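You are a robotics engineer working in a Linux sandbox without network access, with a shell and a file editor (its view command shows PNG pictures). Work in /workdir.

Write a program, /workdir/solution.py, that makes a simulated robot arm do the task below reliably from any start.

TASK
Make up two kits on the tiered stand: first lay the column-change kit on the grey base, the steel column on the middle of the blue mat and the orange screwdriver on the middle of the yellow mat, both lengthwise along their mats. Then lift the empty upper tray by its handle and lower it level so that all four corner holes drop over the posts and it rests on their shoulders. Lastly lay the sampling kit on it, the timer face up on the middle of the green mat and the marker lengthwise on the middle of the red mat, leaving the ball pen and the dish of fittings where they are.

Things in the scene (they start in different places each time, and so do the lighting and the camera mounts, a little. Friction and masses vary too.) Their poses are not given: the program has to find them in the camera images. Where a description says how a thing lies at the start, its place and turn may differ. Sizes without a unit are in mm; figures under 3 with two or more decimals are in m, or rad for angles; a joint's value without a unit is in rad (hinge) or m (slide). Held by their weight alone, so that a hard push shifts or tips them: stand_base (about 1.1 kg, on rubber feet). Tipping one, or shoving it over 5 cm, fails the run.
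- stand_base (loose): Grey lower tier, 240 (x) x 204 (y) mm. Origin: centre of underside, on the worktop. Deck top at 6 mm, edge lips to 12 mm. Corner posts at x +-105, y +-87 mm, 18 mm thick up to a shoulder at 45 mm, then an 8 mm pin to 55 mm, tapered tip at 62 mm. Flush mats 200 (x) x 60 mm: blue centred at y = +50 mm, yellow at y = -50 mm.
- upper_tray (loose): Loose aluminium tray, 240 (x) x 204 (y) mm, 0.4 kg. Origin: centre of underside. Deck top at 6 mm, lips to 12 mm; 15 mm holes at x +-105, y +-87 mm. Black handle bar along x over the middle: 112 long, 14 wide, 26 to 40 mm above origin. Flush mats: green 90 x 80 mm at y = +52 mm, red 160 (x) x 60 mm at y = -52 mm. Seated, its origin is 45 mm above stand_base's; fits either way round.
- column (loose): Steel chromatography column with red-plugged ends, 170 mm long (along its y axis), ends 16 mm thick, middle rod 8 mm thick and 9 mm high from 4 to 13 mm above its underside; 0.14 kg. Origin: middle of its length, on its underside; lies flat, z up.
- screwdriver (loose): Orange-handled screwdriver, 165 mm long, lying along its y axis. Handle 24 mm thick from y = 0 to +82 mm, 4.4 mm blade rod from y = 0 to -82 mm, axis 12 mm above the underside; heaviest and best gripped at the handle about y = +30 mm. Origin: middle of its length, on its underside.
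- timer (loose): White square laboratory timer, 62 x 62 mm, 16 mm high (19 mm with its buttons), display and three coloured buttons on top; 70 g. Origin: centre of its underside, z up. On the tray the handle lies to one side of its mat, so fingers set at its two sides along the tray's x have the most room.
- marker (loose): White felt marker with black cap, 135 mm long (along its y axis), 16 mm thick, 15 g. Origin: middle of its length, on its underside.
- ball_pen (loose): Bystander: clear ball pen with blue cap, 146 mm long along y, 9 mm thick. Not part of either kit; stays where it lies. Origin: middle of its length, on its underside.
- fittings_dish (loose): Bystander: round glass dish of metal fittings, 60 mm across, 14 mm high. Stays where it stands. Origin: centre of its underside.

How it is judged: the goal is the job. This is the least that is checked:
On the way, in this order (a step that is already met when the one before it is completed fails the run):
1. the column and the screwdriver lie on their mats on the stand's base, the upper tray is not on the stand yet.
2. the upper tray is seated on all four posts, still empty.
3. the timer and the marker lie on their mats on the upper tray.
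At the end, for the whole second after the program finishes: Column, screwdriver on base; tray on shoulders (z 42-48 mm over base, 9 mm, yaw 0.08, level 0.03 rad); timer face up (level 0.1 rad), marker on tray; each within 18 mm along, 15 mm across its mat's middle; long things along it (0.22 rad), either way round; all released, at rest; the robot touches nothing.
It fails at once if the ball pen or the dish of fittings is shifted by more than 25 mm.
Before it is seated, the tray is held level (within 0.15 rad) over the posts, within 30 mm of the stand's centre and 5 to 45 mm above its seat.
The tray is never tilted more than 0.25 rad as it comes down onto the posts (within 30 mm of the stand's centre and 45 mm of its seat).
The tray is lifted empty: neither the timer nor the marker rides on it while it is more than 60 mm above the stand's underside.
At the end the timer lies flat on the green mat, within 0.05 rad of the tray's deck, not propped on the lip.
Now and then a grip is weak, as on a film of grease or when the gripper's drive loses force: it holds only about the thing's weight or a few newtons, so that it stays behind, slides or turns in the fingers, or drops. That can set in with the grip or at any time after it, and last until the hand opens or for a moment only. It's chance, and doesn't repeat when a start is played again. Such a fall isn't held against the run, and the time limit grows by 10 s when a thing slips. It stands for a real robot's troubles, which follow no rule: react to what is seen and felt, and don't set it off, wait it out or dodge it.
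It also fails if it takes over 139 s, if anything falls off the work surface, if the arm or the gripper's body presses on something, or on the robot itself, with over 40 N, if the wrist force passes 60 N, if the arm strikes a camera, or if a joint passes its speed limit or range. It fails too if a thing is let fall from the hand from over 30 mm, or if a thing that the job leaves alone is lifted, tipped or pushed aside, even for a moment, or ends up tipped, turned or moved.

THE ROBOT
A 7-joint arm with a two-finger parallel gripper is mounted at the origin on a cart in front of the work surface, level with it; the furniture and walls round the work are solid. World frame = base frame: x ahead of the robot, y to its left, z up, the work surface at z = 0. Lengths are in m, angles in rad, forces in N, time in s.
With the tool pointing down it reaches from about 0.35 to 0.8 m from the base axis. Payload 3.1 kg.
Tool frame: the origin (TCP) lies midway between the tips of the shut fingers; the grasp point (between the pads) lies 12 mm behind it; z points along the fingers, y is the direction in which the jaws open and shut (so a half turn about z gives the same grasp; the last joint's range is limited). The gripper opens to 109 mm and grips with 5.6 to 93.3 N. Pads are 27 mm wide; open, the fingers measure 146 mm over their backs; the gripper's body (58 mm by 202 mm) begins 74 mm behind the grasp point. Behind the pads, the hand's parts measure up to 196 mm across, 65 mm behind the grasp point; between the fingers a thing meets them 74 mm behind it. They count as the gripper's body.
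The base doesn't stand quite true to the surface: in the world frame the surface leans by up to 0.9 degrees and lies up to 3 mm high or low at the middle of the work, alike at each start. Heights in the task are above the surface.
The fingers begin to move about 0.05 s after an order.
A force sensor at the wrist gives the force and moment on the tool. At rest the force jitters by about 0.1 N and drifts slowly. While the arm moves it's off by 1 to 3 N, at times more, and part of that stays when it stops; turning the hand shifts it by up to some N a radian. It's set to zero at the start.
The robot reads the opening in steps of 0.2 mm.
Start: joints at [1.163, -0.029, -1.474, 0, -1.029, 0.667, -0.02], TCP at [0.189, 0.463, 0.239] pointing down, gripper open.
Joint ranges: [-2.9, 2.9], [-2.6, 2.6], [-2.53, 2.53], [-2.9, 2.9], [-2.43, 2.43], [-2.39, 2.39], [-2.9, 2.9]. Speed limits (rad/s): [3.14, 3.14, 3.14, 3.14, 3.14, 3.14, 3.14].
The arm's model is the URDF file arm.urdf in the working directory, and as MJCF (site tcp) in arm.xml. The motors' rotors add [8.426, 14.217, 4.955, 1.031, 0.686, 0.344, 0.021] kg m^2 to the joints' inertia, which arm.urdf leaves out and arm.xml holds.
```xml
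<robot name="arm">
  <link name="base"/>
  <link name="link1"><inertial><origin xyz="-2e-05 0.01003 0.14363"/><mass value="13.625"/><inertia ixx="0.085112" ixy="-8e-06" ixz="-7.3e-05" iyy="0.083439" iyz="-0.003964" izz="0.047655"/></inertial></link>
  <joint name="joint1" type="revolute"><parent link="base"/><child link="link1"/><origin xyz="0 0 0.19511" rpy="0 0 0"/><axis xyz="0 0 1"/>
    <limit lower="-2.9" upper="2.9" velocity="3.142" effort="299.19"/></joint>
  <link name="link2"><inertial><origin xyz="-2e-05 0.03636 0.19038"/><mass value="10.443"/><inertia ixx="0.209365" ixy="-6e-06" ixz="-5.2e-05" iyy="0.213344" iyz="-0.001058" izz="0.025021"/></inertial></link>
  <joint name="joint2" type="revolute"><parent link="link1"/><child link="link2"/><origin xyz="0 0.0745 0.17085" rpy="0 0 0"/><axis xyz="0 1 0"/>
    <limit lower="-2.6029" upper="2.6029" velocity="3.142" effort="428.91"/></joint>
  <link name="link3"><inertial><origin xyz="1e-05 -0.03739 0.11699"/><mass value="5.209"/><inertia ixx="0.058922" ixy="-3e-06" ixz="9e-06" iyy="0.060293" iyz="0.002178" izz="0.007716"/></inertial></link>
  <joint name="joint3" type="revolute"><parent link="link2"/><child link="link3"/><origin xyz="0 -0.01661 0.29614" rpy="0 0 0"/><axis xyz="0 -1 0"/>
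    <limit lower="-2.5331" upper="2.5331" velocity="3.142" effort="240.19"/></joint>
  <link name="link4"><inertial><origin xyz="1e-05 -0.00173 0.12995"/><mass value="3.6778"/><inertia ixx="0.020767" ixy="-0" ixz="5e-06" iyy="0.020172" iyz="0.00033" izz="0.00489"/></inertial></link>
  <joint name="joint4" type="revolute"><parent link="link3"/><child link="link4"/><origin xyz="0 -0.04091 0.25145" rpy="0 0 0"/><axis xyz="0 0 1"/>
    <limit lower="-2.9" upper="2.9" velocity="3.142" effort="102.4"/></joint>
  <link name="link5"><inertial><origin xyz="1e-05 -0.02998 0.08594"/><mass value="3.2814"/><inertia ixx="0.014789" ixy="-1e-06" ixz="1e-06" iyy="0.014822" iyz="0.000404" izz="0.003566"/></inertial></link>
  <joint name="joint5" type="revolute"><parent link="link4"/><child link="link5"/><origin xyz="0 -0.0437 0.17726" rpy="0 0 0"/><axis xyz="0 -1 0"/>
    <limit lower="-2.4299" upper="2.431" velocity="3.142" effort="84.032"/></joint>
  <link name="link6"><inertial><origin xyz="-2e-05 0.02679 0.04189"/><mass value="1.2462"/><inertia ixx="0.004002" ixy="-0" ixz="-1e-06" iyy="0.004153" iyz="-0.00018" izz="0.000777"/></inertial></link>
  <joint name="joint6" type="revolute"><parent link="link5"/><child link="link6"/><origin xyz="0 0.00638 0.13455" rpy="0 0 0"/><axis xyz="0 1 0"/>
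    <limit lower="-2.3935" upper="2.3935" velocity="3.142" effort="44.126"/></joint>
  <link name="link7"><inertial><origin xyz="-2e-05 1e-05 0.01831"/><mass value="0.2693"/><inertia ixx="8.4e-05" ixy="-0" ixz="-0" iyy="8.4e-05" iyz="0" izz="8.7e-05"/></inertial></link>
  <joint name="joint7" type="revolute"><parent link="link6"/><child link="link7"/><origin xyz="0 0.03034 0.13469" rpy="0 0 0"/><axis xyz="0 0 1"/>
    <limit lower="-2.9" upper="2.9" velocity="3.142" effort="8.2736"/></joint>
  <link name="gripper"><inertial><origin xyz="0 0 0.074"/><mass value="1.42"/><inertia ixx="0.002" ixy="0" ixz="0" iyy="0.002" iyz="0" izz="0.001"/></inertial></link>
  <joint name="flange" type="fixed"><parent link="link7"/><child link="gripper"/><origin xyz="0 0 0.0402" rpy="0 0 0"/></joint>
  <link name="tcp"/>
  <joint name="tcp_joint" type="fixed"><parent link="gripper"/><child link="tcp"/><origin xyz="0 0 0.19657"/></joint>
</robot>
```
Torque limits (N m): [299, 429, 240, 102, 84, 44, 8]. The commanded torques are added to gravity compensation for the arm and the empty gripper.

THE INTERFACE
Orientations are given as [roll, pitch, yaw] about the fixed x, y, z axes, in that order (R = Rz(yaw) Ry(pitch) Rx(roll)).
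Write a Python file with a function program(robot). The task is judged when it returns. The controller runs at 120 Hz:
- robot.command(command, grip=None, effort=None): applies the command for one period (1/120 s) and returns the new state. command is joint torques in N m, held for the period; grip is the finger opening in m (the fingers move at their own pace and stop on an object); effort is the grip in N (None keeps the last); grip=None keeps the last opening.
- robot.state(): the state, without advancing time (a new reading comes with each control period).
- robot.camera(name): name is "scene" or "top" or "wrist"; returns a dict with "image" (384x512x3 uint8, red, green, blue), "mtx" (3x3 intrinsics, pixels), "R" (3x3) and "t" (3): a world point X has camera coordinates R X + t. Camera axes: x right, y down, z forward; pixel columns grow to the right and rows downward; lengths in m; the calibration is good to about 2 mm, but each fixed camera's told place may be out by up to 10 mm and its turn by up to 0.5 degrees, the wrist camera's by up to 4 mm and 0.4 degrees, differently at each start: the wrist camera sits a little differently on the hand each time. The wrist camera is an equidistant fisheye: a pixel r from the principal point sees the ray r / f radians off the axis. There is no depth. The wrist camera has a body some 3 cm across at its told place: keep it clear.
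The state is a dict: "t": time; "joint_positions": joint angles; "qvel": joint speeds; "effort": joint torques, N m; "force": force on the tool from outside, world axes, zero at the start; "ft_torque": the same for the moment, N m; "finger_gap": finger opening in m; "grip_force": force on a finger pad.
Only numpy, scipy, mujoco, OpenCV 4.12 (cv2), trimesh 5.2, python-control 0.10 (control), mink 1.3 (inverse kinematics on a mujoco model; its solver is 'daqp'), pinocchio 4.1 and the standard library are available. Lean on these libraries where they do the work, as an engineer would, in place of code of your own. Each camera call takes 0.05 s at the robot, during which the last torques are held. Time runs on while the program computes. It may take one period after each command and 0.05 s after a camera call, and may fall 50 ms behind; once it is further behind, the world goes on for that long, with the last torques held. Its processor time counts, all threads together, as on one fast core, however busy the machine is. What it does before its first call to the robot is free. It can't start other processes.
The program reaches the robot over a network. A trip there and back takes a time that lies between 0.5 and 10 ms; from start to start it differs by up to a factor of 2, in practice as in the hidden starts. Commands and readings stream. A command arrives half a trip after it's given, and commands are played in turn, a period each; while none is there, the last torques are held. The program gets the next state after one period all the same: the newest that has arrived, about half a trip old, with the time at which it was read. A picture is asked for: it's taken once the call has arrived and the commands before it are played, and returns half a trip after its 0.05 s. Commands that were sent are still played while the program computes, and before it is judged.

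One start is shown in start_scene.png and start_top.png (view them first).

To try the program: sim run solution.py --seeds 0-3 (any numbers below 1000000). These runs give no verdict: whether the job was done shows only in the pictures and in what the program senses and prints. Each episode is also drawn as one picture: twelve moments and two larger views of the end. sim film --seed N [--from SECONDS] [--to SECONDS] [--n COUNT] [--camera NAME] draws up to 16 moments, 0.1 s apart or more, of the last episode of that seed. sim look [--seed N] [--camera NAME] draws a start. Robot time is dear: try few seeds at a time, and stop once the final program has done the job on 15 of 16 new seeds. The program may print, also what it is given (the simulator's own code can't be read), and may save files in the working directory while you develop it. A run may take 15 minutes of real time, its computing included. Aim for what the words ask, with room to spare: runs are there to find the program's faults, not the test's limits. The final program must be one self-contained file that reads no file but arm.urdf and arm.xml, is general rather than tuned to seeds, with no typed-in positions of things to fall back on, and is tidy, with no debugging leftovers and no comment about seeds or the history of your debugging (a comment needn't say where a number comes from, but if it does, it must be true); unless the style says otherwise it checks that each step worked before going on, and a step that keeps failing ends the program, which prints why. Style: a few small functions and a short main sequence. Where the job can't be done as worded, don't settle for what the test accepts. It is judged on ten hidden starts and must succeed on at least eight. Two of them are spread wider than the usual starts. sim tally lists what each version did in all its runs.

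View /workdir/start_scene.png

View /workdir/start_top.png

```bash
cd /workdir; ls -la; cat arm.xml; sim --help; nproc
```

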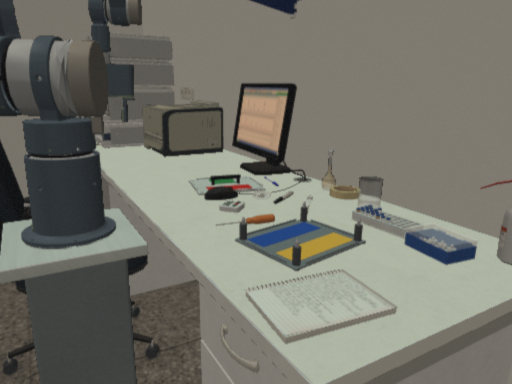

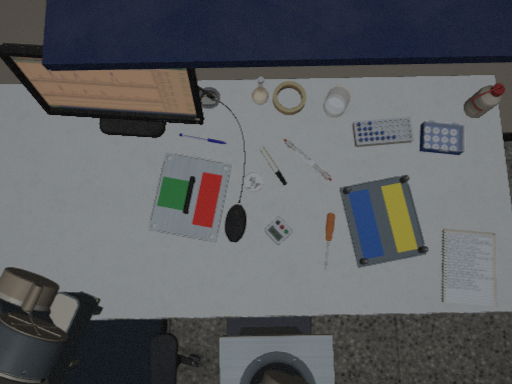

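```text
total 536
drwxr-xr-x  3 agent agent   4096 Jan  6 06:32 .
drwxr-xr-x 23 root  root    4096 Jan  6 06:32 ..
-rw-r--r--  1 agent agent   3497 Jan  1  1970 arm.urdf
-rw-r--r--  1 agent agent   2431 Jan  1  1970 arm.xml
drwxr-xr-x  2 agent agent   4096 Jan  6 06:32 pics
-rw-r--r--  1 agent agent 249020 Jan  1  1970 start_scene.png
-rw-r--r--  1 agent agent 277249 Jan  1  1970 start_top.png
<mujoco model="arm">
  <compiler angle="radian" eulerseq="XYZ"/>
  <worldbody>
    <body name="link1" pos="0 0 0.19511" euler="0 0 0">
      <joint name="joint1" axis="0 0 1" range="-2.9 2.9" armature="8.43"/>
      <inertial pos="-2e-05 0.01003 0.14363" mass="13.625" fullinertia="0.085112 0.083439 0.047655 -8e-06 -7.3e-05 -0.003964"/>
      <body name="link2" pos="0 0.0745 0.17085" euler="0 0 0">
        <joint name="joint2" axis="0 1 0" range="-2.6029 2.6029" armature="14.2"/>
        <inertial pos="-2e-05 0.03636 0.19038" mass="10.443" fullinertia="0.209365 0.213344 0.025021 -6e-06 -5.2e-05 -0.001058"/>
        <body name="link3" pos="0 -0.01661 0.29614" euler="0 0 0">
          <joint name="joint3" axis="0 -1 0" range="-2.5331 2.5331" armature="4.96"/>
          <inertial pos="1e-05 -0.03739 0.11699" mass="5.209" fullinertia="0.058922 0.060293 0.007716 -3e-06 9e-06 0.002178"/>
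          <body name="link4" pos="0 -0.04091 0.25145" euler="0 0 0">
            <joint name="joint4" axis="0 0 1" range="-2.9 2.9" armature="1.03"/>
            <inertial pos="1e-05 -0.00173 0.12995" mass="3.6778" fullinertia="0.020767 0.020172 0.00489 -0 5e-06 0.00033"/>
            <body name="link5" pos="0 -0.0437 0.17726" euler="0 0 0">
              <joint name="joint5" axis="0 -1 0" range="-2.4299 2.431" armature="0.686"/>
              <inertial pos="1e-05 -0.02998 0.08594" mass="3.2814" fullinertia="0.014789 0.014822 0.003566 -1e-06 1e-06 0.000404"/>
              <body name="link6" pos="0 0.00638 0.13455" euler="0 0 0">
                <joint name="joint6" axis="0 1 0" range="-2.3935 2.3935" armature="0.344"/>
                <inertial pos="-2e-05 0.02679 0.04189" mass="1.2462" fullinertia="0.004002 0.004153 0.000777 -0 -1e-06 -0.00018"/>
                <body name="link7" pos="0 0.03034 0.13469" euler="0 0 0">
                  <joint name="joint7" axis="0 0 1" range="-2.9 2.9" armature="0.0209"/>
                  <inertial pos="-2e-05 1e-05 0.01831" mass="0.2693" fullinertia="8.4e-05 8.4e-05 8.7e-05 -0 -0 0"/>
                  <body name="gripper" pos="0 0 0.0402" euler="0 0 0">
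                    <inertial pos="0 0 0.074" mass="1.42" diaginertia="0.002 0.002 0.001"/>
                    <site name="tcp" pos="0 0 0.19657"/>
                  </body>
                </body>
              </body>
            </body>
          </body>
        </body>
      </body>
    </body>
  </worldbody>
</mujoco>usage: sim [-h] {run,look,film,tally} ...

positional arguments:
  {run,look,film,tally}

options:
  -h, --help            show this help message and exit
4
```

```bash
cd /workdir; for c in run look film tally; do sim $c --help; done; for s in 1 2 3 4 5 6 7 8; do sim look --seed $s --camera top; done; sim look --seed 1 --camera wrist; ls pics
```

```text
usage: sim run [-h] [--seeds SEEDS] [--film] program

positional arguments:
  program

options:
  -h, --help     show this help message and exit
  --seeds SEEDS
  --film
usage: sim look [-h] [--seed SEED] [--camera CAMERA]

options:
  -h, --help       show this help message and exit
  --seed SEED
  --camera CAMERA
usage: sim film [-h] [--seed SEED] [--from START] [--to STOP] [--n N]
                [--camera CAMERA]

options:
  -h, --help       show this help message and exit
  --seed SEED
  --from START
  --to STOP
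  --n N
  --camera CAMERA
usage: sim tally [-h] [program]

positional arguments:
  program

options:
  -h, --help  show this help message and exit
picture: /workdir/pics/look_1.png
picture: /workdir/pics/look_2.png
picture: /workdir/pics/look_3.png
picture: /workdir/pics/look_4.png
picture: /workdir/pics/look_5.png
picture: /workdir/pics/look_6.png
picture: /workdir/pics/look_7.png
picture: /workdir/pics/look_8.png
picture: /workdir/pics/look_9.png
look_1.png
look_2.png
look_3.png
look_4.png
look_5.png
look_6.png
look_7.png
look_8.png
look_9.png
```

```bash
cd /workdir; python3 -c "
import cv2,numpy as np
im=[cv2.imread(f'pics/look_{i}.png') for i in range(1,10)]
print([i.shape for i in im])
cv2.imwrite('m.png',np.vstack([np.hstack(im[i*3:i*3+3]) for i in range(3)]))"
```

View /workdir/m.png

```text
[(384, 512, 3), (384, 512, 3), (384, 512, 3), (384, 512, 3), (384, 512, 3), (384, 512, 3), (384, 512, 3), (384, 512, 3), (384, 512, 3)]
```

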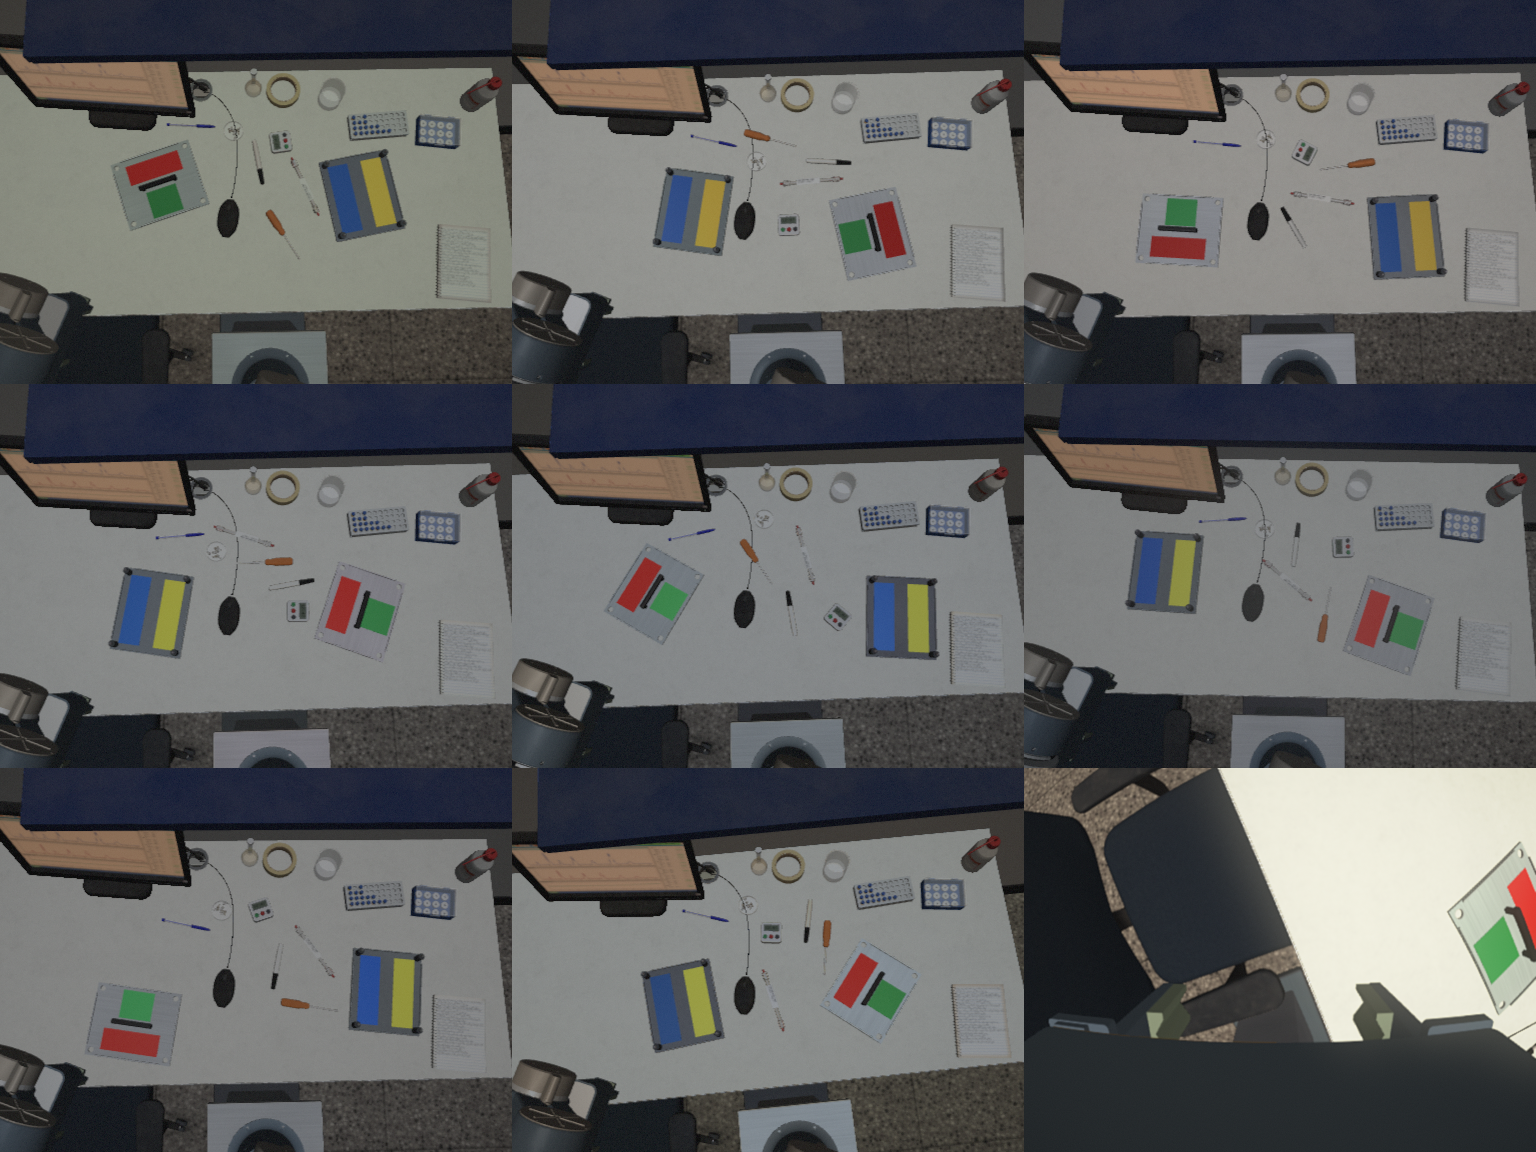

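```bash
cd /workdir; mkdir -p dev; cat > dev/p0.py <<'E'
import numpy as np, pickle, mujoco
np.set_printoptions(precision=4,suppress=True)
def program(robot):
    s=robot.state(); print(s)
    m=mujoco.MjModel.from_xml_path('arm.xml'); d=mujoco.MjData(m)
    d.qpos[:]=s['joint_positions']; mujoco.mj_forward(m,d)
    p=d.site_xpos[0]; R=d.site_xmat[0].reshape(3,3); print(p,R)
    for n in ('scene','top','wrist'):
        c=robot.camera(n); Rc=np.array(c['R']); t=np.array(c['t'])
        print(n,np.array(c['mtx']),Rc,-Rc.T@t, list(c))
    print(R.T@Rc.T, R.T@(-Rc.T@t-p))
E
sim run dev/p0.py --seeds 1
```

```text
seed 1: ran (1.46 s)
  peaks (forces smoothed over 0.04 s; joint_speed as a share of its limit): {'wrist_N': 2.41, 'joint_speed': 0.04}
  printed:
    {'t': 0.0, 'joint_positions': array([ 1.163 , -0.0216, -1.4868,  0.0012, -1.0323,  0.6671, -0.02  ]), 'qvel': array([-0.0019, -0.0001,  0.0024,  0.0019,  0.0014,  0.0018,  0.001 ]), 'effort': array([ -0.2697, -49.8903,  50.1348,  -2.2732,   4.4498,   0.0781,
             0.0429]), 'force': array([0., 0., 0.]), 'ft_torque': array([ 0.0051, -0.0117,  0.0035]), 'grip_force': 0.0, 'finger_gap': 0.10929599999999999}
    [0.1855 0.456  0.2283] [[-0.3779 -0.9258 -0.0102]
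     [-0.9256  0.378  -0.0206]
     [ 0.023   0.0017 -0.9997]]
    scene [[393.5765   0.     248.5466]
     [  0.     393.5765 189.9419]
     [  0.       0.       1.    ]] [[ 0.8593 -0.5114 -0.0044]
     [-0.1327 -0.2147 -0.9676]
     [ 0.4939  0.8321 -0.2523]] [-0.0484 -1.013   0.359 ] ['image', 'mtx', 'R', 't']
    top [[457.1033   0.     252.0733]
     [  0.     457.1033 189.6562]
     [  0.       0.       1.    ]] [[-0.0189 -0.9998  0.0077]
     [-0.9865  0.0174 -0.1627]
     [ 0.1626 -0.0107 -0.9866]] [0.3276 0.0647 1.3243] ['image', 'mtx', 'R', 't']
    wrist [[297.3186   0.     254.7029]
     [  0.     297.3186 188.7896]
     [  0.       0.       1.    ]] [[ 0.9257 -0.3782 -0.0007]
     [-0.3634 -0.8902  0.2748]
     [-0.1045 -0.2542 -0.9615]] [0.2177 0.5286 0.403 ] ['image', 'mtx', 'R', 't']
    [[ 0.0002  0.9675  0.2527]
     [-1.      0.0004 -0.0009]
     [-0.001  -0.2527  0.9675]] [-0.0753 -0.0021 -0.1765]
1 run
```

```bash
cd /workdir; cat > dev/arm0.py <<'E'
import numpy as np, pickle, mujoco, mink, time
from scipy.interpolate import CubicSpline
from scipy.spatial.transform import Rotation
np.set_printoptions(precision=4,suppress=True,linewidth=150)
DT=1/120
POSTURE=np.array([0,0.1,-1.4,0,-1.0,0.65,0])
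def down(yaw):
    return Rotation.from_euler('z',yaw).as_matrix()@np.diag([-1.,1,-1])
class Arm:
    def __init__(s,robot):
        s.robot=robot
        s.m=mujoco.MjModel.from_xml_path('arm.xml'); s.m.opt.gravity[:]=0; s.d=mujoco.MjData(s.m)
        s.m.opt.disableflags|=mujoco.mjtDisableBit.mjDSBL_CONSTRAINT
        s.cfg=mink.Configuration(s.m)
        s.task=mink.FrameTask('tcp','site',1.,.3); s.post=mink.PostureTask(s.m,[1e-4,2e-3,2e-3,2e-2,2e-3,2e-3,1e-4]); s.post.set_target(POSTURE)
        s.s=robot.state(); s.q=s.s['joint_positions'].copy(); s.I=np.zeros(7); s.log=[]
        p,R=s.fk(s.q); s.pose=np.r_[p,np.arctan2(-R[1,0],-R[0,0])]
        s.grip=None; s.eff=None
    def fk(s,q):
        s.d.qpos[:]=q; mujoco.mj_kinematics(s.m,s.d); return s.d.site_xpos[0].copy(),s.d.site_xmat[0].reshape(3,3).copy()
    def ik(s,pose,q,n=3):
        s.cfg.update(q); s.task.set_target(mink.SE3.from_rotation_and_translation(mink.SO3.from_matrix(down(pose[3])),pose[:3]))
        for _ in range(n): s.cfg.integrate_inplace(mink.solve_ik(s.cfg,[s.task,s.post],1.,'daqp',limits=[]),1.)
        return s.cfg.q.copy()
    def step(s,q,v=np.zeros(7),a=np.zeros(7)):
        st=s.s; e=q-st['joint_positions']; ev=v-st['qvel']
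        s.I+=e*DT*1500
        s.d.qpos[:]=q; s.d.qvel[:]=v; s.d.qacc[:]=a+330*e+30*ev+s.I
        mujoco.mj_inverse(s.m,s.d); tau=s.d.qfrc_inverse.copy()
        s.q=q; s.s=s.robot.command(tau,s.grip,s.eff)
        s.log.append(np.r_[st['t'],q,v,a,st['joint_positions'],st['qvel'],tau,st['force'],st['finger_gap'],st['grip_force']])
    def wait(s,T):
        for _ in range(int(T/DT)): s.step(s.q)
    def move(s,pose,T,stop=None,lin=False):
        pose=np.array(pose,float); n=8; u=np.linspace(0,1,n); Q=[s.q]
        for k in u[1:]: Q.append(s.ik(s.pose+k*(pose-s.pose),Q[-1]))
        sp=CubicSpline(u,Q); p0=s.pose
        for t in np.arange(1,int(T/DT)+1)/int(T/DT):
            x=10*t**3-15*t**4+6*t**5; xd=30*t*t*(1-t)**2/T; xdd=60*t*(1-t)*(1-2*t)/T/T
            if lin: x,xd,xdd=t,1/T,0
            s.step(sp(x),sp(x,1)*xd,sp(x,2)*xd*xd+sp(x,1)*xdd); s.pose=p0+x*(pose-p0)
            if stop and stop(): return True
E
cat dev/arm0.py > dev/p1.py; cat >> dev/p1.py <<'E'
def program(robot):
    a=Arm(robot); out=[]
    def shot(n):
        c=robot.camera(n); out.append(dict(c,name=n,q=a.s['joint_positions'],gap=a.s['finger_gap']))
    shot('top'); shot('scene'); print(a.pose)
    for p in [(.45,.3,.15,0.5),(.5,.05,.15,0),(.42,-.25,.15,0),(.42,-.25,.15,-1.5),(.42,-.25,.15,1.5),(.55,-.03,.08,0),(.42,-.0,.08,0)]:
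        t=time.process_time(); a.move(p,2.); a.wait(.5); print(a.q,a.fk(a.s['joint_positions'])[0]-p[:3],a.s['t']); shot('wrist')
    for xy,g in [((.37,.06),0.),((.37,.06),.03),((.37,.06),.05),((.37,.06),.08),((.37,-.28),0.),((.37,.35),0.),((.67,.19),0.)]:
        a.grip=g
        if np.hypot(*(a.pose[:2]-xy))>.01: a.move((*a.pose[:2],.1,0),.7); a.move((*xy,.1,0),1.6)
        a.move((*xy,.012,0),1.); a.wait(.3); f0=a.s['force'][2]
        a.move((*xy,-.028,0),2.5,lambda:a.s['force'][2]-f0>4,True)
        print(xy,g,a.s['finger_gap'],a.fk(a.s['joint_positions'])[0],a.pose,a.s['force'],f0)
        a.move((*xy,.02,0),.6)
    shot('wrist')
    pickle.dump((out,np.array(a.log)),open('dev/p1.pkl','wb'))
E
python3 - <<'E'
import numpy as np,cv2
K=np.array([[457.1,0,252.07],[0,457.1,189.66],[0,0,1]]);R=np.array([[-0.0189,-0.9998,0.0077],[-0.9865,0.0174,-0.1627],[0.1626,-0.0107,-0.9866]]);C=np.array([0.3276,0.0647,1.3243])
im=cv2.imread('/workdir/pics/look_1.png');im=cv2.resize(im,None,fx=2,fy=2)
for x in np.arange(.3,.95,.1):
  for y in np.arange(-.6,.61,.1):
    p=K@R@(np.array([x,y,0])-C);p=p[:2]/p[2];cv2.circle(im,tuple(int(v*2) for v in p),2,(0,0,255) if abs(y)<.01 or abs(x-.5)<.01 else (255,0,0),-1)
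cv2.imwrite('/workdir/m.png',im)
E
```

View /workdir/m.png

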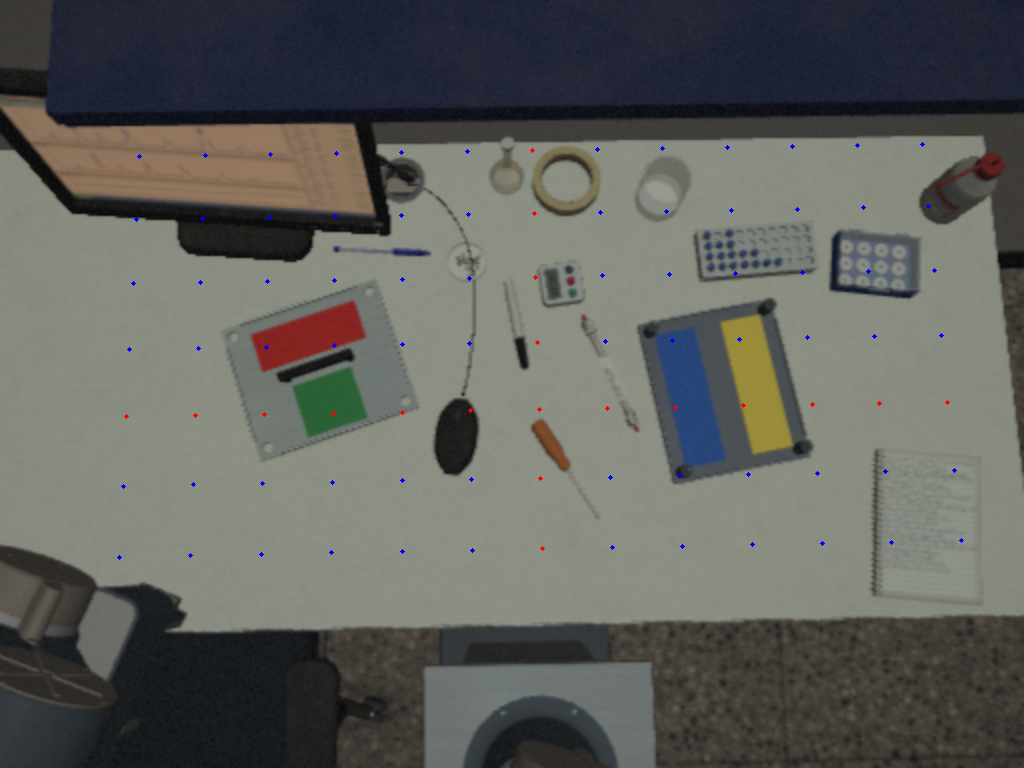

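```bash
cd /workdir; sed -i 's/\[1e-4,2e-3,2e-3,2e-2,2e-3,2e-3,1e-4\]/[0,0,0,2e-2,0,1e-2,0]/; s/        s.cfg.update(q); s.task/        s.post.set_target(np.r_[0,0,0,0,0,np.interp(np.hypot(*pose[:2]),[.3,.75],[.35,1.3]),0]); s.cfg.update(q); s.task/' dev/arm0.py dev/p1.py
sed -i 's/(.37,.06)/(.33,.06)/g; s/(.37,-.28)/(.33,-.28)/; s/(.37,.35)/(.33,.35)/; s/(.67,.19)/(.63,.15)/' dev/p1.py
python3 - <<'E'
import sys; sys.path.insert(0,'dev')
from arm0 import *
class R:
    def state(s): return {'joint_positions':np.array([1.163,-0.029,-1.474,0,-1.029,0.667,-0.02])}
a=Arm(R())
for p in [a.pose,(.3,0,0,0),(.35,0,.15,0),(.5,0,0,0),(.65,0,.1,0),(.78,0,0,0),(.78,0,.12,0),(.82,0,.05,0)]:
    q=a.ik(np.array(p),a.q,30); print(p,q,a.fk(q)[0],a.d.xpos[3],a.d.xpos[5])
E
sim run dev/p1.py --seeds 1
```

```text
[0.1892 0.4632 0.2386 1.183 ] [ 1.163  -0.0677 -1.5334  0.     -0.903   0.773  -0.02  ] [0.1892 0.4632 0.2386] [-0.0611  0.0046  0.6614] [0.1857 0.3624 0.7064]
(0.3, 0, 0, 0) [-0.0333 -0.5642 -2.4147 -0.     -0.9411  0.35   -0.0333] [ 0.3  0.  -0. ] [-0.1563  0.0631  0.6162] [ 0.2527 -0.0352  0.4979]
(0.35, 0, 0.15, 0) [-0.0286 -0.4841 -2.0217  0.     -1.1484  0.4556 -0.0286] [ 0.35 -0.    0.15] [-0.1361  0.0618  0.6281] [ 0.2898 -0.035   0.6423]
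(0.5, 0, 0, 0) [-0.02    0.079  -1.9596  0.     -0.3307  0.7722 -0.02  ] [ 0.5 -0.   0. ] [0.0245 0.0574 0.6612] [ 0.4054 -0.0348  0.4678]
(0.65, 0, 0.1, 0) [-0.0154  0.399  -1.4193  0.     -0.2344  1.0889 -0.0154] [0.65 0.   0.1 ] [0.1159 0.0561 0.6388] [ 0.5302 -0.0349  0.5338]
(0.78, 0, 0, 0) [-0.0128  0.9545 -0.9236  0.      0.0365  1.3    -0.0128] [ 0.78  0.   -0.  ] [0.2424 0.0548 0.5371] [ 0.6499 -0.0351  0.4075]
(0.78, 0, 0.12, 0) [-0.0128  0.8521 -0.7969  0.     -0.1926  1.3    -0.0128] [0.78 0.   0.12] [0.2236 0.055  0.5609] [ 0.6499 -0.0351  0.5275]
(0.82, 0, 0.05, 0) [-0.0122  1.0988 -0.5728 -0.     -0.17    1.3    -0.0122] [0.82 0.   0.05] [0.2644 0.0547 0.5006] [ 0.6899 -0.0351  0.4575]
seed 1: ran (45.44 s)
  peaks (forces smoothed over 0.04 s; joint_speed as a share of its limit): {'wrist_N': 6.48, 'joint_speed': 0.91}
  printed:
    [0.1855 0.456  0.2283 1.1832]
    [ 0.5695  0.0453 -1.648  -0.     -0.5899  0.8584  0.0695] [ 0.0001 -0.      0.    ] 2.6083
    [ 0.0798 -0.0622 -1.7363 -0.     -0.6901  0.7775  0.0798] [ 0.0001 -0.0001  0.    ] 5.1583
    [-0.5574 -0.1004 -1.766  -0.     -0.7275  0.7485 -0.5574] [-0.0001 -0.0001 -0.    ] 7.7083
    [-0.5574 -0.1004 -1.766   0.     -0.7275  0.7485  0.9426] [-0.  0.  0.] 10.2667
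    [-0.5574 -0.1004 -1.766  -0.     -0.7275  0.7485 -2.0574] [-0.  0.  0.] 12.8167
    [-0.0726  0.1228 -1.7381  0.     -0.4012  0.8795 -0.0726] [0. 0. 0.] 15.375
    [-0.0238 -0.2582 -2.0406  0.     -0.7559  0.6033 -0.0238] [-0. -0. -0.] 17.925
    (0.33, 0.06) 0.0 0.000528 [0.33   0.06   0.0038] [0.33  0.06  0.004 0.   ] [0.2059 0.1258 9.7442] 0.4036647573144907
    (0.33, 0.06) 0.03 0.02992 [0.3298 0.06   0.0039] [0.33  0.06  0.004 0.   ] [-0.674   0.3815 16.9862] 0.17104572860885453
    (0.33, 0.06) 0.05 0.049984 [0.3304 0.06   0.004 ] [0.33   0.06   0.0041 0.    ] [-0.5134  0.5253 14.4834] 0.05012150330393761
    (0.33, 0.06) 0.08 0.08008 [0.33   0.0599 0.0041] [0.33   0.06   0.0043 0.    ] [-0.3991  1.0304  7.9736] 0.2544816139781707
    (0.33, -0.28) 0.0 0.000528 [ 0.3298 -0.2801  0.0061] [ 0.33   -0.28    0.0063  0.    ] [-0.9035  0.9521 17.3696] 0.32183442951818286
    (0.33, 0.35) 0.0 0.000528 [0.3299 0.3499 0.0019] [0.33  0.35  0.002 0.   ] [ 0.2367 -0.0324 11.4489] 0.1819049868071005
    (0.63, 0.15) 0.0 0.000528 [0.63   0.1499 0.0016] [0.63   0.15   0.0016 0.    ] [-0.1934 -0.4848 18.4865] 0.2537022474672451
seed 1 drawn, picture: /workdir/pics/film_2_1.png
1 run
```

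```bash
cd /workdir; python3 - <<'E'
import pickle,numpy as np,cv2
np.set_printoptions(precision=4,suppress=True,linewidth=150)
out,L=pickle.load(open('dev/p1.pkl','rb'))
im=[o['image'][...,::-1] for o in out[1:]]
cv2.imwrite('m.png',np.vstack([np.hstack(im[i*3:i*3+3]) for i in range(3)]))
t=L[:,0];q,v,a,qm,vm,tau=[L[:,1+7*i:8+7*i] for i in range(6)];F=L[:,43:46]
print(abs(q-qm).max(0)); print(np.histogram(np.diff(t),[0,.001,.009,.02,.04,.07,1]))
try:
  import matplotlib; matplotlib.use('Agg'); import matplotlib.pyplot as P
  f,ax=P.subplots(9,1,figsize=(16,14))
  e=q[:-1]-qm[1:]
  for j in range(7): ax[j].plot(t[1:],e[:,j]*1000); ax[j].twinx().plot(t,v[:,j],'r')
  ax[7].plot(t,F); ax[8].plot(t,L[:,46]); P.savefig('m2.png')
except Exception as e: print(e)
E
```

View /workdir/m.png

```text
[0.0011 0.0023 0.0033 0.0016 0.0082 0.0123 0.03  ]
(array([   0, 5224,    0,    0,    7,    1]), array([0.   , 0.001, 0.009, 0.02 , 0.04 , 0.07 , 1.   ]))
```

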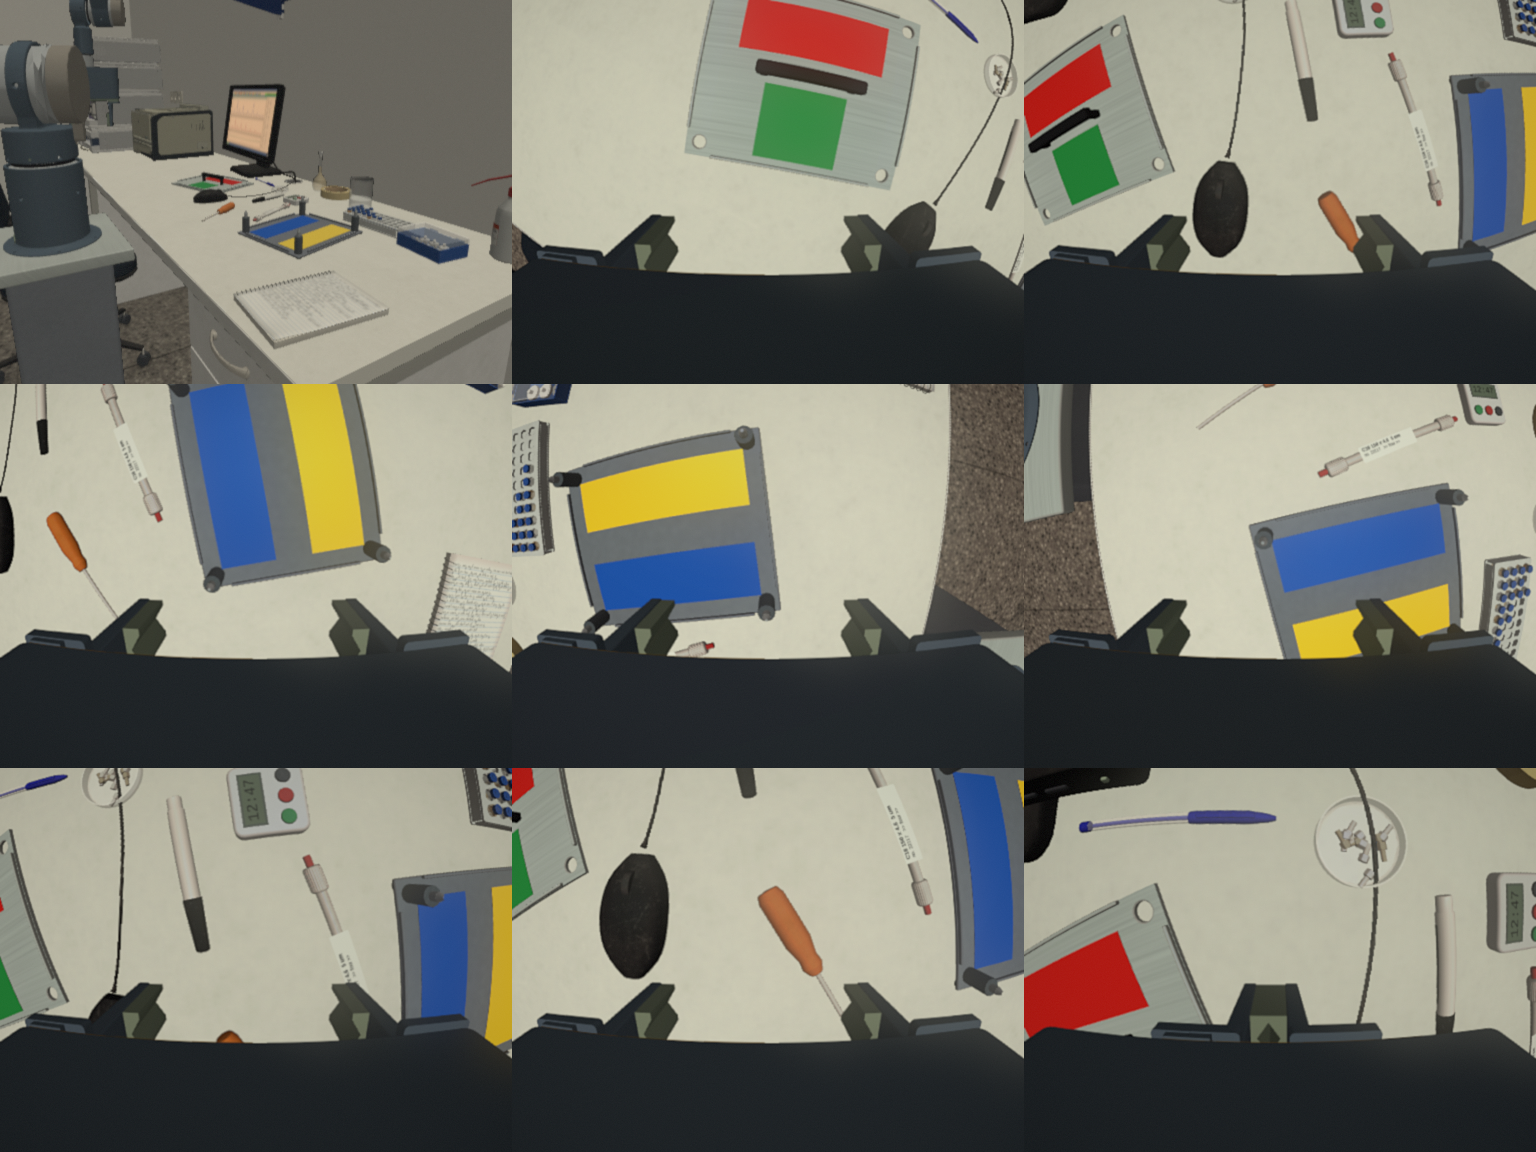

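```bash
cd /workdir; cat > dev/a1.py <<'E'
import pickle,numpy as np,cv2,mujoco
np.set_printoptions(precision=4,suppress=True,linewidth=150)
out,L=pickle.load(open('dev/p1.pkl','rb'))
t=L[:,0];q,v,a,qm,vm,tau=[L[:,1+7*i:8+7*i] for i in range(6)];F=L[:,43:46]
m=mujoco.MjModel.from_xml_path('arm.xml');m.opt.gravity[:]=0;d=mujoco.MjData(m)
from scipy.signal import savgol_filter as sg
am=sg(vm,15,2,deriv=1,delta=1/120,axis=0);r=[]
for i in range(len(t)):
    d.qpos[:]=qm[i];d.qvel[:]=vm[i];d.qacc[:]=am[i];mujoco.mj_inverse(m,d);r.append(d.qfrc_inverse.copy())
r=np.array(r);res=sg(np.roll(tau,1,0),15,2,axis=0)-r
for j in range(7):
    k=(abs(vm[:,j])>.03)&(abs(F[:,2])<4)
    if k.sum()<20: print(j,'still',res[:,j].std());continue
    A=np.c_[np.sign(vm[k,j]),vm[k,j],r[k,j],np.ones(k.sum())];c=np.linalg.lstsq(A,res[k,j],rcond=None)[0]
    print(j,c,(A@c-res[k,j]).std(),k.sum())
M=np.zeros((7,7));mujoco.mj_fullM(m,d,M) if 0 else None
for i in range(0,2200,30): print(round(t[i],2),(q[i-1]-qm[i])*1000,F[i])
print(vm[280:300].std(0),qm[280:300].std(0))
ims=[]
for o,c in ((out[7],(.63,-.03)),(out[8],(.47,-.03)),(out[9],(.72,.08)),(out[2],(.55,.31))):
    g=np.arange(-.13,.13,1/3000);X,Y=np.meshgrid(c[0]+g,c[1]-g);P=np.dstack([X,Y,X*0+.013])@o['R'].T+o['t']
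    rr=np.hypot(P[...,0],P[...,1]);k=np.arctan2(rr,P[...,2])/rr;K=o['mtx']
    ims.append(cv2.remap(o['image'][...,::-1],(P[...,0]*k*K[0,0]+K[0,2]).astype('f'),(P[...,1]*k*K[1,1]+K[1,2]).astype('f'),cv2.INTER_CUBIC))
cv2.imwrite('m.png',np.vstack([np.hstack(ims[:2]),np.hstack(ims[2:])]))
E
python3 dev/a1.py
```

View /workdir/m.png

```text
0 [ 4.1901  3.1001 -0.0036 -0.0073] 0.20731205872711203 1604
1 [ 6.4527  4.2049  0.0104 -0.0451] 0.6069612071282492 2381
2 [3.4608 2.0543 0.0346 0.013 ] 0.3786675768002147 2331
3 still 0.8435250000998131
4 [ 1.1555  0.7711 -0.0046  0.0003] 0.0826046250175479 3030
5 [0.7277 0.3087 0.0246 0.001 ] 0.020313830534047242 1297
6 [ 0.1326  0.2071  0.0971 -0.0001] 0.002199616324902913 1779
0.0 [-944.7443  502.0899  -21.8179   -1.1981  963.6724  416.784   238.3043] [0. 0. 0.]
0.36 [ 0.0059  0.7174  0.5807 -0.399   1.7317  3.4038  1.2329] [-0.4678  0.6631  0.2101]
0.61 [ 2.6532  1.7071  2.6332 -1.2426 -1.7548 -0.3278  7.0747] [-0.4138  1.284  -0.09  ]
0.86 [ 4.4279  0.4109  0.9968 -0.8404 -1.5997 -3.9203  7.5707] [-1.5953  0.2487 -0.8779]
1.11 [ 4.7571 -0.258   1.0495 -0.0349 -2.0052  1.4855  0.1965] [-1.1471  0.8046 -0.5515]
1.36 [ 3.9054 -1.5956  0.7104  0.1057 -3.113  -0.3087 -0.9413] [1.1299 0.2771 1.045 ]
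1.61 [ 2.3393 -1.2528  0.6927  0.1548 -2.9476 -0.778  -0.7414] [-0.2271  1.9876 -1.1194]
1.86 [ 0.748  -0.4887 -0.1162  0.1245 -0.9991 -0.5745 -1.007 ] [0.2167 0.3381 1.4033]
2.11 [-0.0387  0.1311 -0.0853 -0.0162 -0.2542 -0.2626 -0.8535] [-0.1154  0.6776  0.0958]
2.36 [ 0.1608 -0.0722 -0.1074 -0.0019 -0.2807 -0.2474 -0.8604] [0.0293 0.2809 0.3599]
2.61 [ 0.1581 -0.0674 -0.0928  0.0103 -0.254  -0.2415 -0.8552] [-0.1183  0.6508  0.0662]
2.91 [ 0.4746 -1.588  -1.9694 -0.1197 -3.978  -3.3315  0.1057] [-0.1778  0.7564  0.1229]
3.16 [ 1.9755  0.6466  0.2562 -0.167  -1.9705 -5.9823  2.4165] [0.5525 0.0888 0.1374]
3.41 [ 3.2233  1.2789  0.9953 -0.0933  0.9495  0.2206 -0.3364] [0.9283 0.3041 0.5157]
3.66 [ 3.8377  0.8397  0.7074  0.0138  0.9333  0.7726 -0.6236] [-0.3829  0.3657 -1.2088]
3.91 [ 3.4803  0.1582  0.1541  0.105   0.3214  0.2735 -1.8188] [-1.6738  0.0546 -0.3816]
4.16 [ 2.2643  1.3076  1.1347  0.1819  1.445   1.2627 -3.4594] [ 0.3903 -0.1908  0.8056]
4.41 [ 0.7785  0.9595  1.3207  0.1543  4.4352  4.4309 -4.0349] [-0.3738 -0.0951  1.0029]
4.66 [-0.0154  0.0705  0.1538  0.009   1.4219  5.1943 -4.0797] [-0.0973  0.0974 -0.0822]
4.91 [ 0.1314 -0.0452  0.0002  0.0053  0.1286  1.2212 -4.0924] [-0.2259  0.2839  0.416 ]
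5.16 [ 0.1451 -0.0331 -0.0421  0.0153 -0.1083 -0.0309 -4.0829] [-0.0157  0.1105  0.4434]
5.46 [ 0.72   -1.5467 -2.05   -0.1469 -4.3307 -3.4861 -9.3118] [0.4785 0.8623 0.263 ]
5.71 [ 2.6357  0.7212  0.1634 -0.1809 -1.8631 -6.2275 -4.0531] [-0.5364  0.7006 -1.3874]
5.96 [ 4.3202  1.1321  0.7878 -0.1247  0.9521  0.1381  0.0057] [-1.1371  0.52   -0.7871]
6.21 [5.0998 0.2464 0.273  0.0366 0.45   0.4262 2.2393] [-0.4395  0.8528  0.9509]
6.46 [4.4658 1.4246 2.195  0.1305 5.1891 5.2337 4.8031] [-0.6515 -0.1344 -0.9993]
6.71 [ 2.7809 -0.3196  0.1637  0.2343  1.841   5.3288  6.366 ] [-1.7968 -2.0916  1.594 ]
6.96 [ 0.9364 -0.2078 -0.2523  0.1986 -0.328   0.0581  5.8568] [-0.9773  0.3148  0.5629]
7.21 [ 0.005   0.0234  0.0064  0.0103 -0.1242 -0.264   4.0954] [-0.4337 -0.0494  0.147 ]
7.46 [ 0.2148 -0.0439 -0.0441  0.0305 -0.1127 -0.2592  4.0966] [-0.3981 -0.0589  0.51  ]
7.71 [ 0.2242 -0.0699 -0.0328  0.0191 -0.1176 -0.2758  4.0992] [-0.3887  0.3122  0.3233]
8.02 [ 0.2103 -0.058  -0.034   0.0251 -0.1241 -0.2724 19.7199] [-0.3195  0.5022  0.8256]
8.27 [ 0.2195 -0.0571 -0.0445  0.0319 -0.1221 -0.2638 10.9791] [-0.8364  0.2347  0.001 ]
8.52 [ 0.2208 -0.0674 -0.0337  0.0143 -0.1222 -0.2599 -0.0113] [-1.0025  0.6902  0.2191]
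8.77 [ 0.2193 -0.0627 -0.0505  0.0188 -0.122  -0.2646 -6.4495] [0.3638 0.5416 0.1414]
9.02 [  0.2209  -0.0625  -0.0357   0.018   -0.1222  -0.2707 -11.6369] [-0.6239 -0.2589 -0.6634]
9.27 [  0.2236  -0.065   -0.0425   0.0153  -0.1116  -0.27   -14.5062] [-0.3756  1.1759 -0.2903]
9.52 [  0.2168  -0.0673  -0.0514   0.0127  -0.121   -0.2631 -13.4127] [-0.3831  0.9069  0.4195]
9.77 [ 0.2179 -0.0648 -0.0408  0.0307 -0.1276 -0.2653 -9.4894] [0.0402 0.8886 0.5618]
10.02 [ 0.2158 -0.0646 -0.04    0.0272 -0.1275 -0.2634 -9.4824] [-0.1876  1.0975  0.3268]
10.27 [-0.0561 -0.0648 -0.0501  0.031  -0.1224 -0.2769 -9.4776] [0.0821 0.9007 0.2915]
10.57 [ -0.0437  -0.059   -0.042    0.0232  -0.1215  -0.2585 -13.3898] [-0.3075  0.8745 -0.4912]
10.82 [-0.055  -0.0665 -0.0512  0.0264 -0.118  -0.2718 -7.903 ] [-1.3324  1.8369  0.073 ]
11.07 [-0.051  -0.0623 -0.0463  0.0212 -0.1253 -0.2609 -0.1708] [-1.8405  0.5938  1.1132]
11.32 [-0.0465 -0.0593 -0.0392  0.0244 -0.1184 -0.2695 11.7636] [-0.3474  3.3208  0.8026]
11.57 [-0.0594 -0.0644 -0.044   0.0235 -0.116  -0.2655 23.2017] [-0.1243 -0.323  -0.2556]
11.82 [-0.0654 -0.0588 -0.0399  0.0239 -0.1151 -0.2664 29.0603] [0.6183 0.8253 0.5201]
12.07 [-0.0549 -0.061  -0.0346  0.0297 -0.1212 -0.2673 26.9045] [0.6074 0.3233 0.0579]
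12.32 [-0.0507 -0.064  -0.0353  0.0219 -0.1187 -0.2735 18.9626] [0.198  0.6158 0.2736]
12.57 [-0.0647 -0.0585 -0.0506  0.0254 -0.1139 -0.278  18.9647] [0.317  0.5175 0.2684]
12.82 [-0.0511 -0.0467 -0.0443  0.0138 -0.1296 -0.27   12.2898] [0.3453 0.5434 0.2558]
13.12 [-0.3619  0.4272 -1.5159  0.2099  1.9659 -0.261   2.6538] [0.2902 0.5275 1.1131]
13.38 [-2.258   0.2174  0.1469  0.2088  0.4131  1.0425  3.9413] [0.0511 0.8782 0.637 ]
13.62 [-3.4973 -0.9671  0.4335  0.1402 -1.0242  3.4273  0.4935] [ 0.6667 -0.5175  0.4957]
13.88 [-3.8001 -1.6248  0.6584  0.0629 -2.8124 -0.1469 -7.7972] [ 1.4076 -0.5448  0.8436]
14.12 [ -3.1536  -1.8742   0.4778  -0.0374  -3.5057  -0.8431 -15.5811] [0.5458 0.4951 0.08  ]
14.38 [ -1.9222  -1.6411  -0.5964  -0.0916  -1.9735  -1.0042 -19.2832] [-0.3888  0.5324  0.9528]
14.62 [ -0.6948  -0.4142  -0.3486  -0.0563  -0.8688  -0.5699 -17.5465] [0.281  1.1903 0.2926]
14.88 [ -0.0107   0.052   -0.0941   0.0597  -0.1495  -0.2468 -12.2911] [-0.0756  0.2342  0.1923]
15.12 [ -0.1215  -0.0403  -0.0896   0.0631  -0.1497  -0.2349 -12.3093] [-0.26    0.011   0.4447]
15.38 [ -0.1163  -0.0301  -0.0854   0.0634  -0.1415  -0.2529 -12.307 ] [-0.2265 -0.0852  0.2039]
15.68 [ 0.066  -1.4969 -1.9062  0.0817 -4.6449 -4.4399 -7.3546] [0.2314 0.2882 0.2047]
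15.92 [-0.1469  1.3278  0.9781  0.0666 -1.4243 -4.6856  0.4889] [0.2942 0.5304 0.365 ]
16.18 [-0.2479  2.7305  2.1227  0.0572  2.0293  1.3073  7.5079] [-0.8662  1.1345  0.5661]
16.42 [-0.3921  2.9907  2.3367  0.0516  2.7083  2.0601 17.6573] [ 0.3479 -0.1526  0.2932]
16.68 [-0.3064  2.6027  1.9776  0.0299  2.5416  1.9105  8.0994] [-0.5613  0.0079  0.5101]
16.92 [-0.2358  1.6053  1.2323  0.024   1.8128  1.3447 -0.8549] [0.0688 0.2907 0.5112]
17.18 [-0.1023  0.4883  0.4151  0.0132  0.8465  0.6586 -1.1218] [-0.0969  0.9247  0.0273]
17.42 [-0.0062 -0.0137  0.0376  0.0265  0.1743  0.2289 -0.5637] [-0.0402  0.2111 -0.1335]
17.68 [ 0.0023  0.0606  0.0883  0.0314  0.1906  0.2559 -0.5711] [-0.2909  0.1474  0.1207]
17.92 [ 0.0059  0.0496  0.0881  0.0401  0.1979  0.2423 -0.5741] [-0.1376  0.2852  0.1123]
18.23 [ 0.0033  0.512   1.2901  0.0144 -0.3689  0.2282 -0.5558] [-0.5783 -0.1151  0.3667]
18.48 [-0.0084  0.2188 -0.2555  0.0574  0.4626  0.2422 -0.5698] [-0.3492  0.1094  0.9898]
18.73 [-0.0065 -0.1772  0.2212  0.0315  0.2271  0.1836 -0.5189] [-0.0018 -0.1057 -0.1305]
[0.0012 0.001  0.0013 0.0015 0.0014 0.0014 0.0007] [0. 0. 0. 0. 0. 0. 0.]
```

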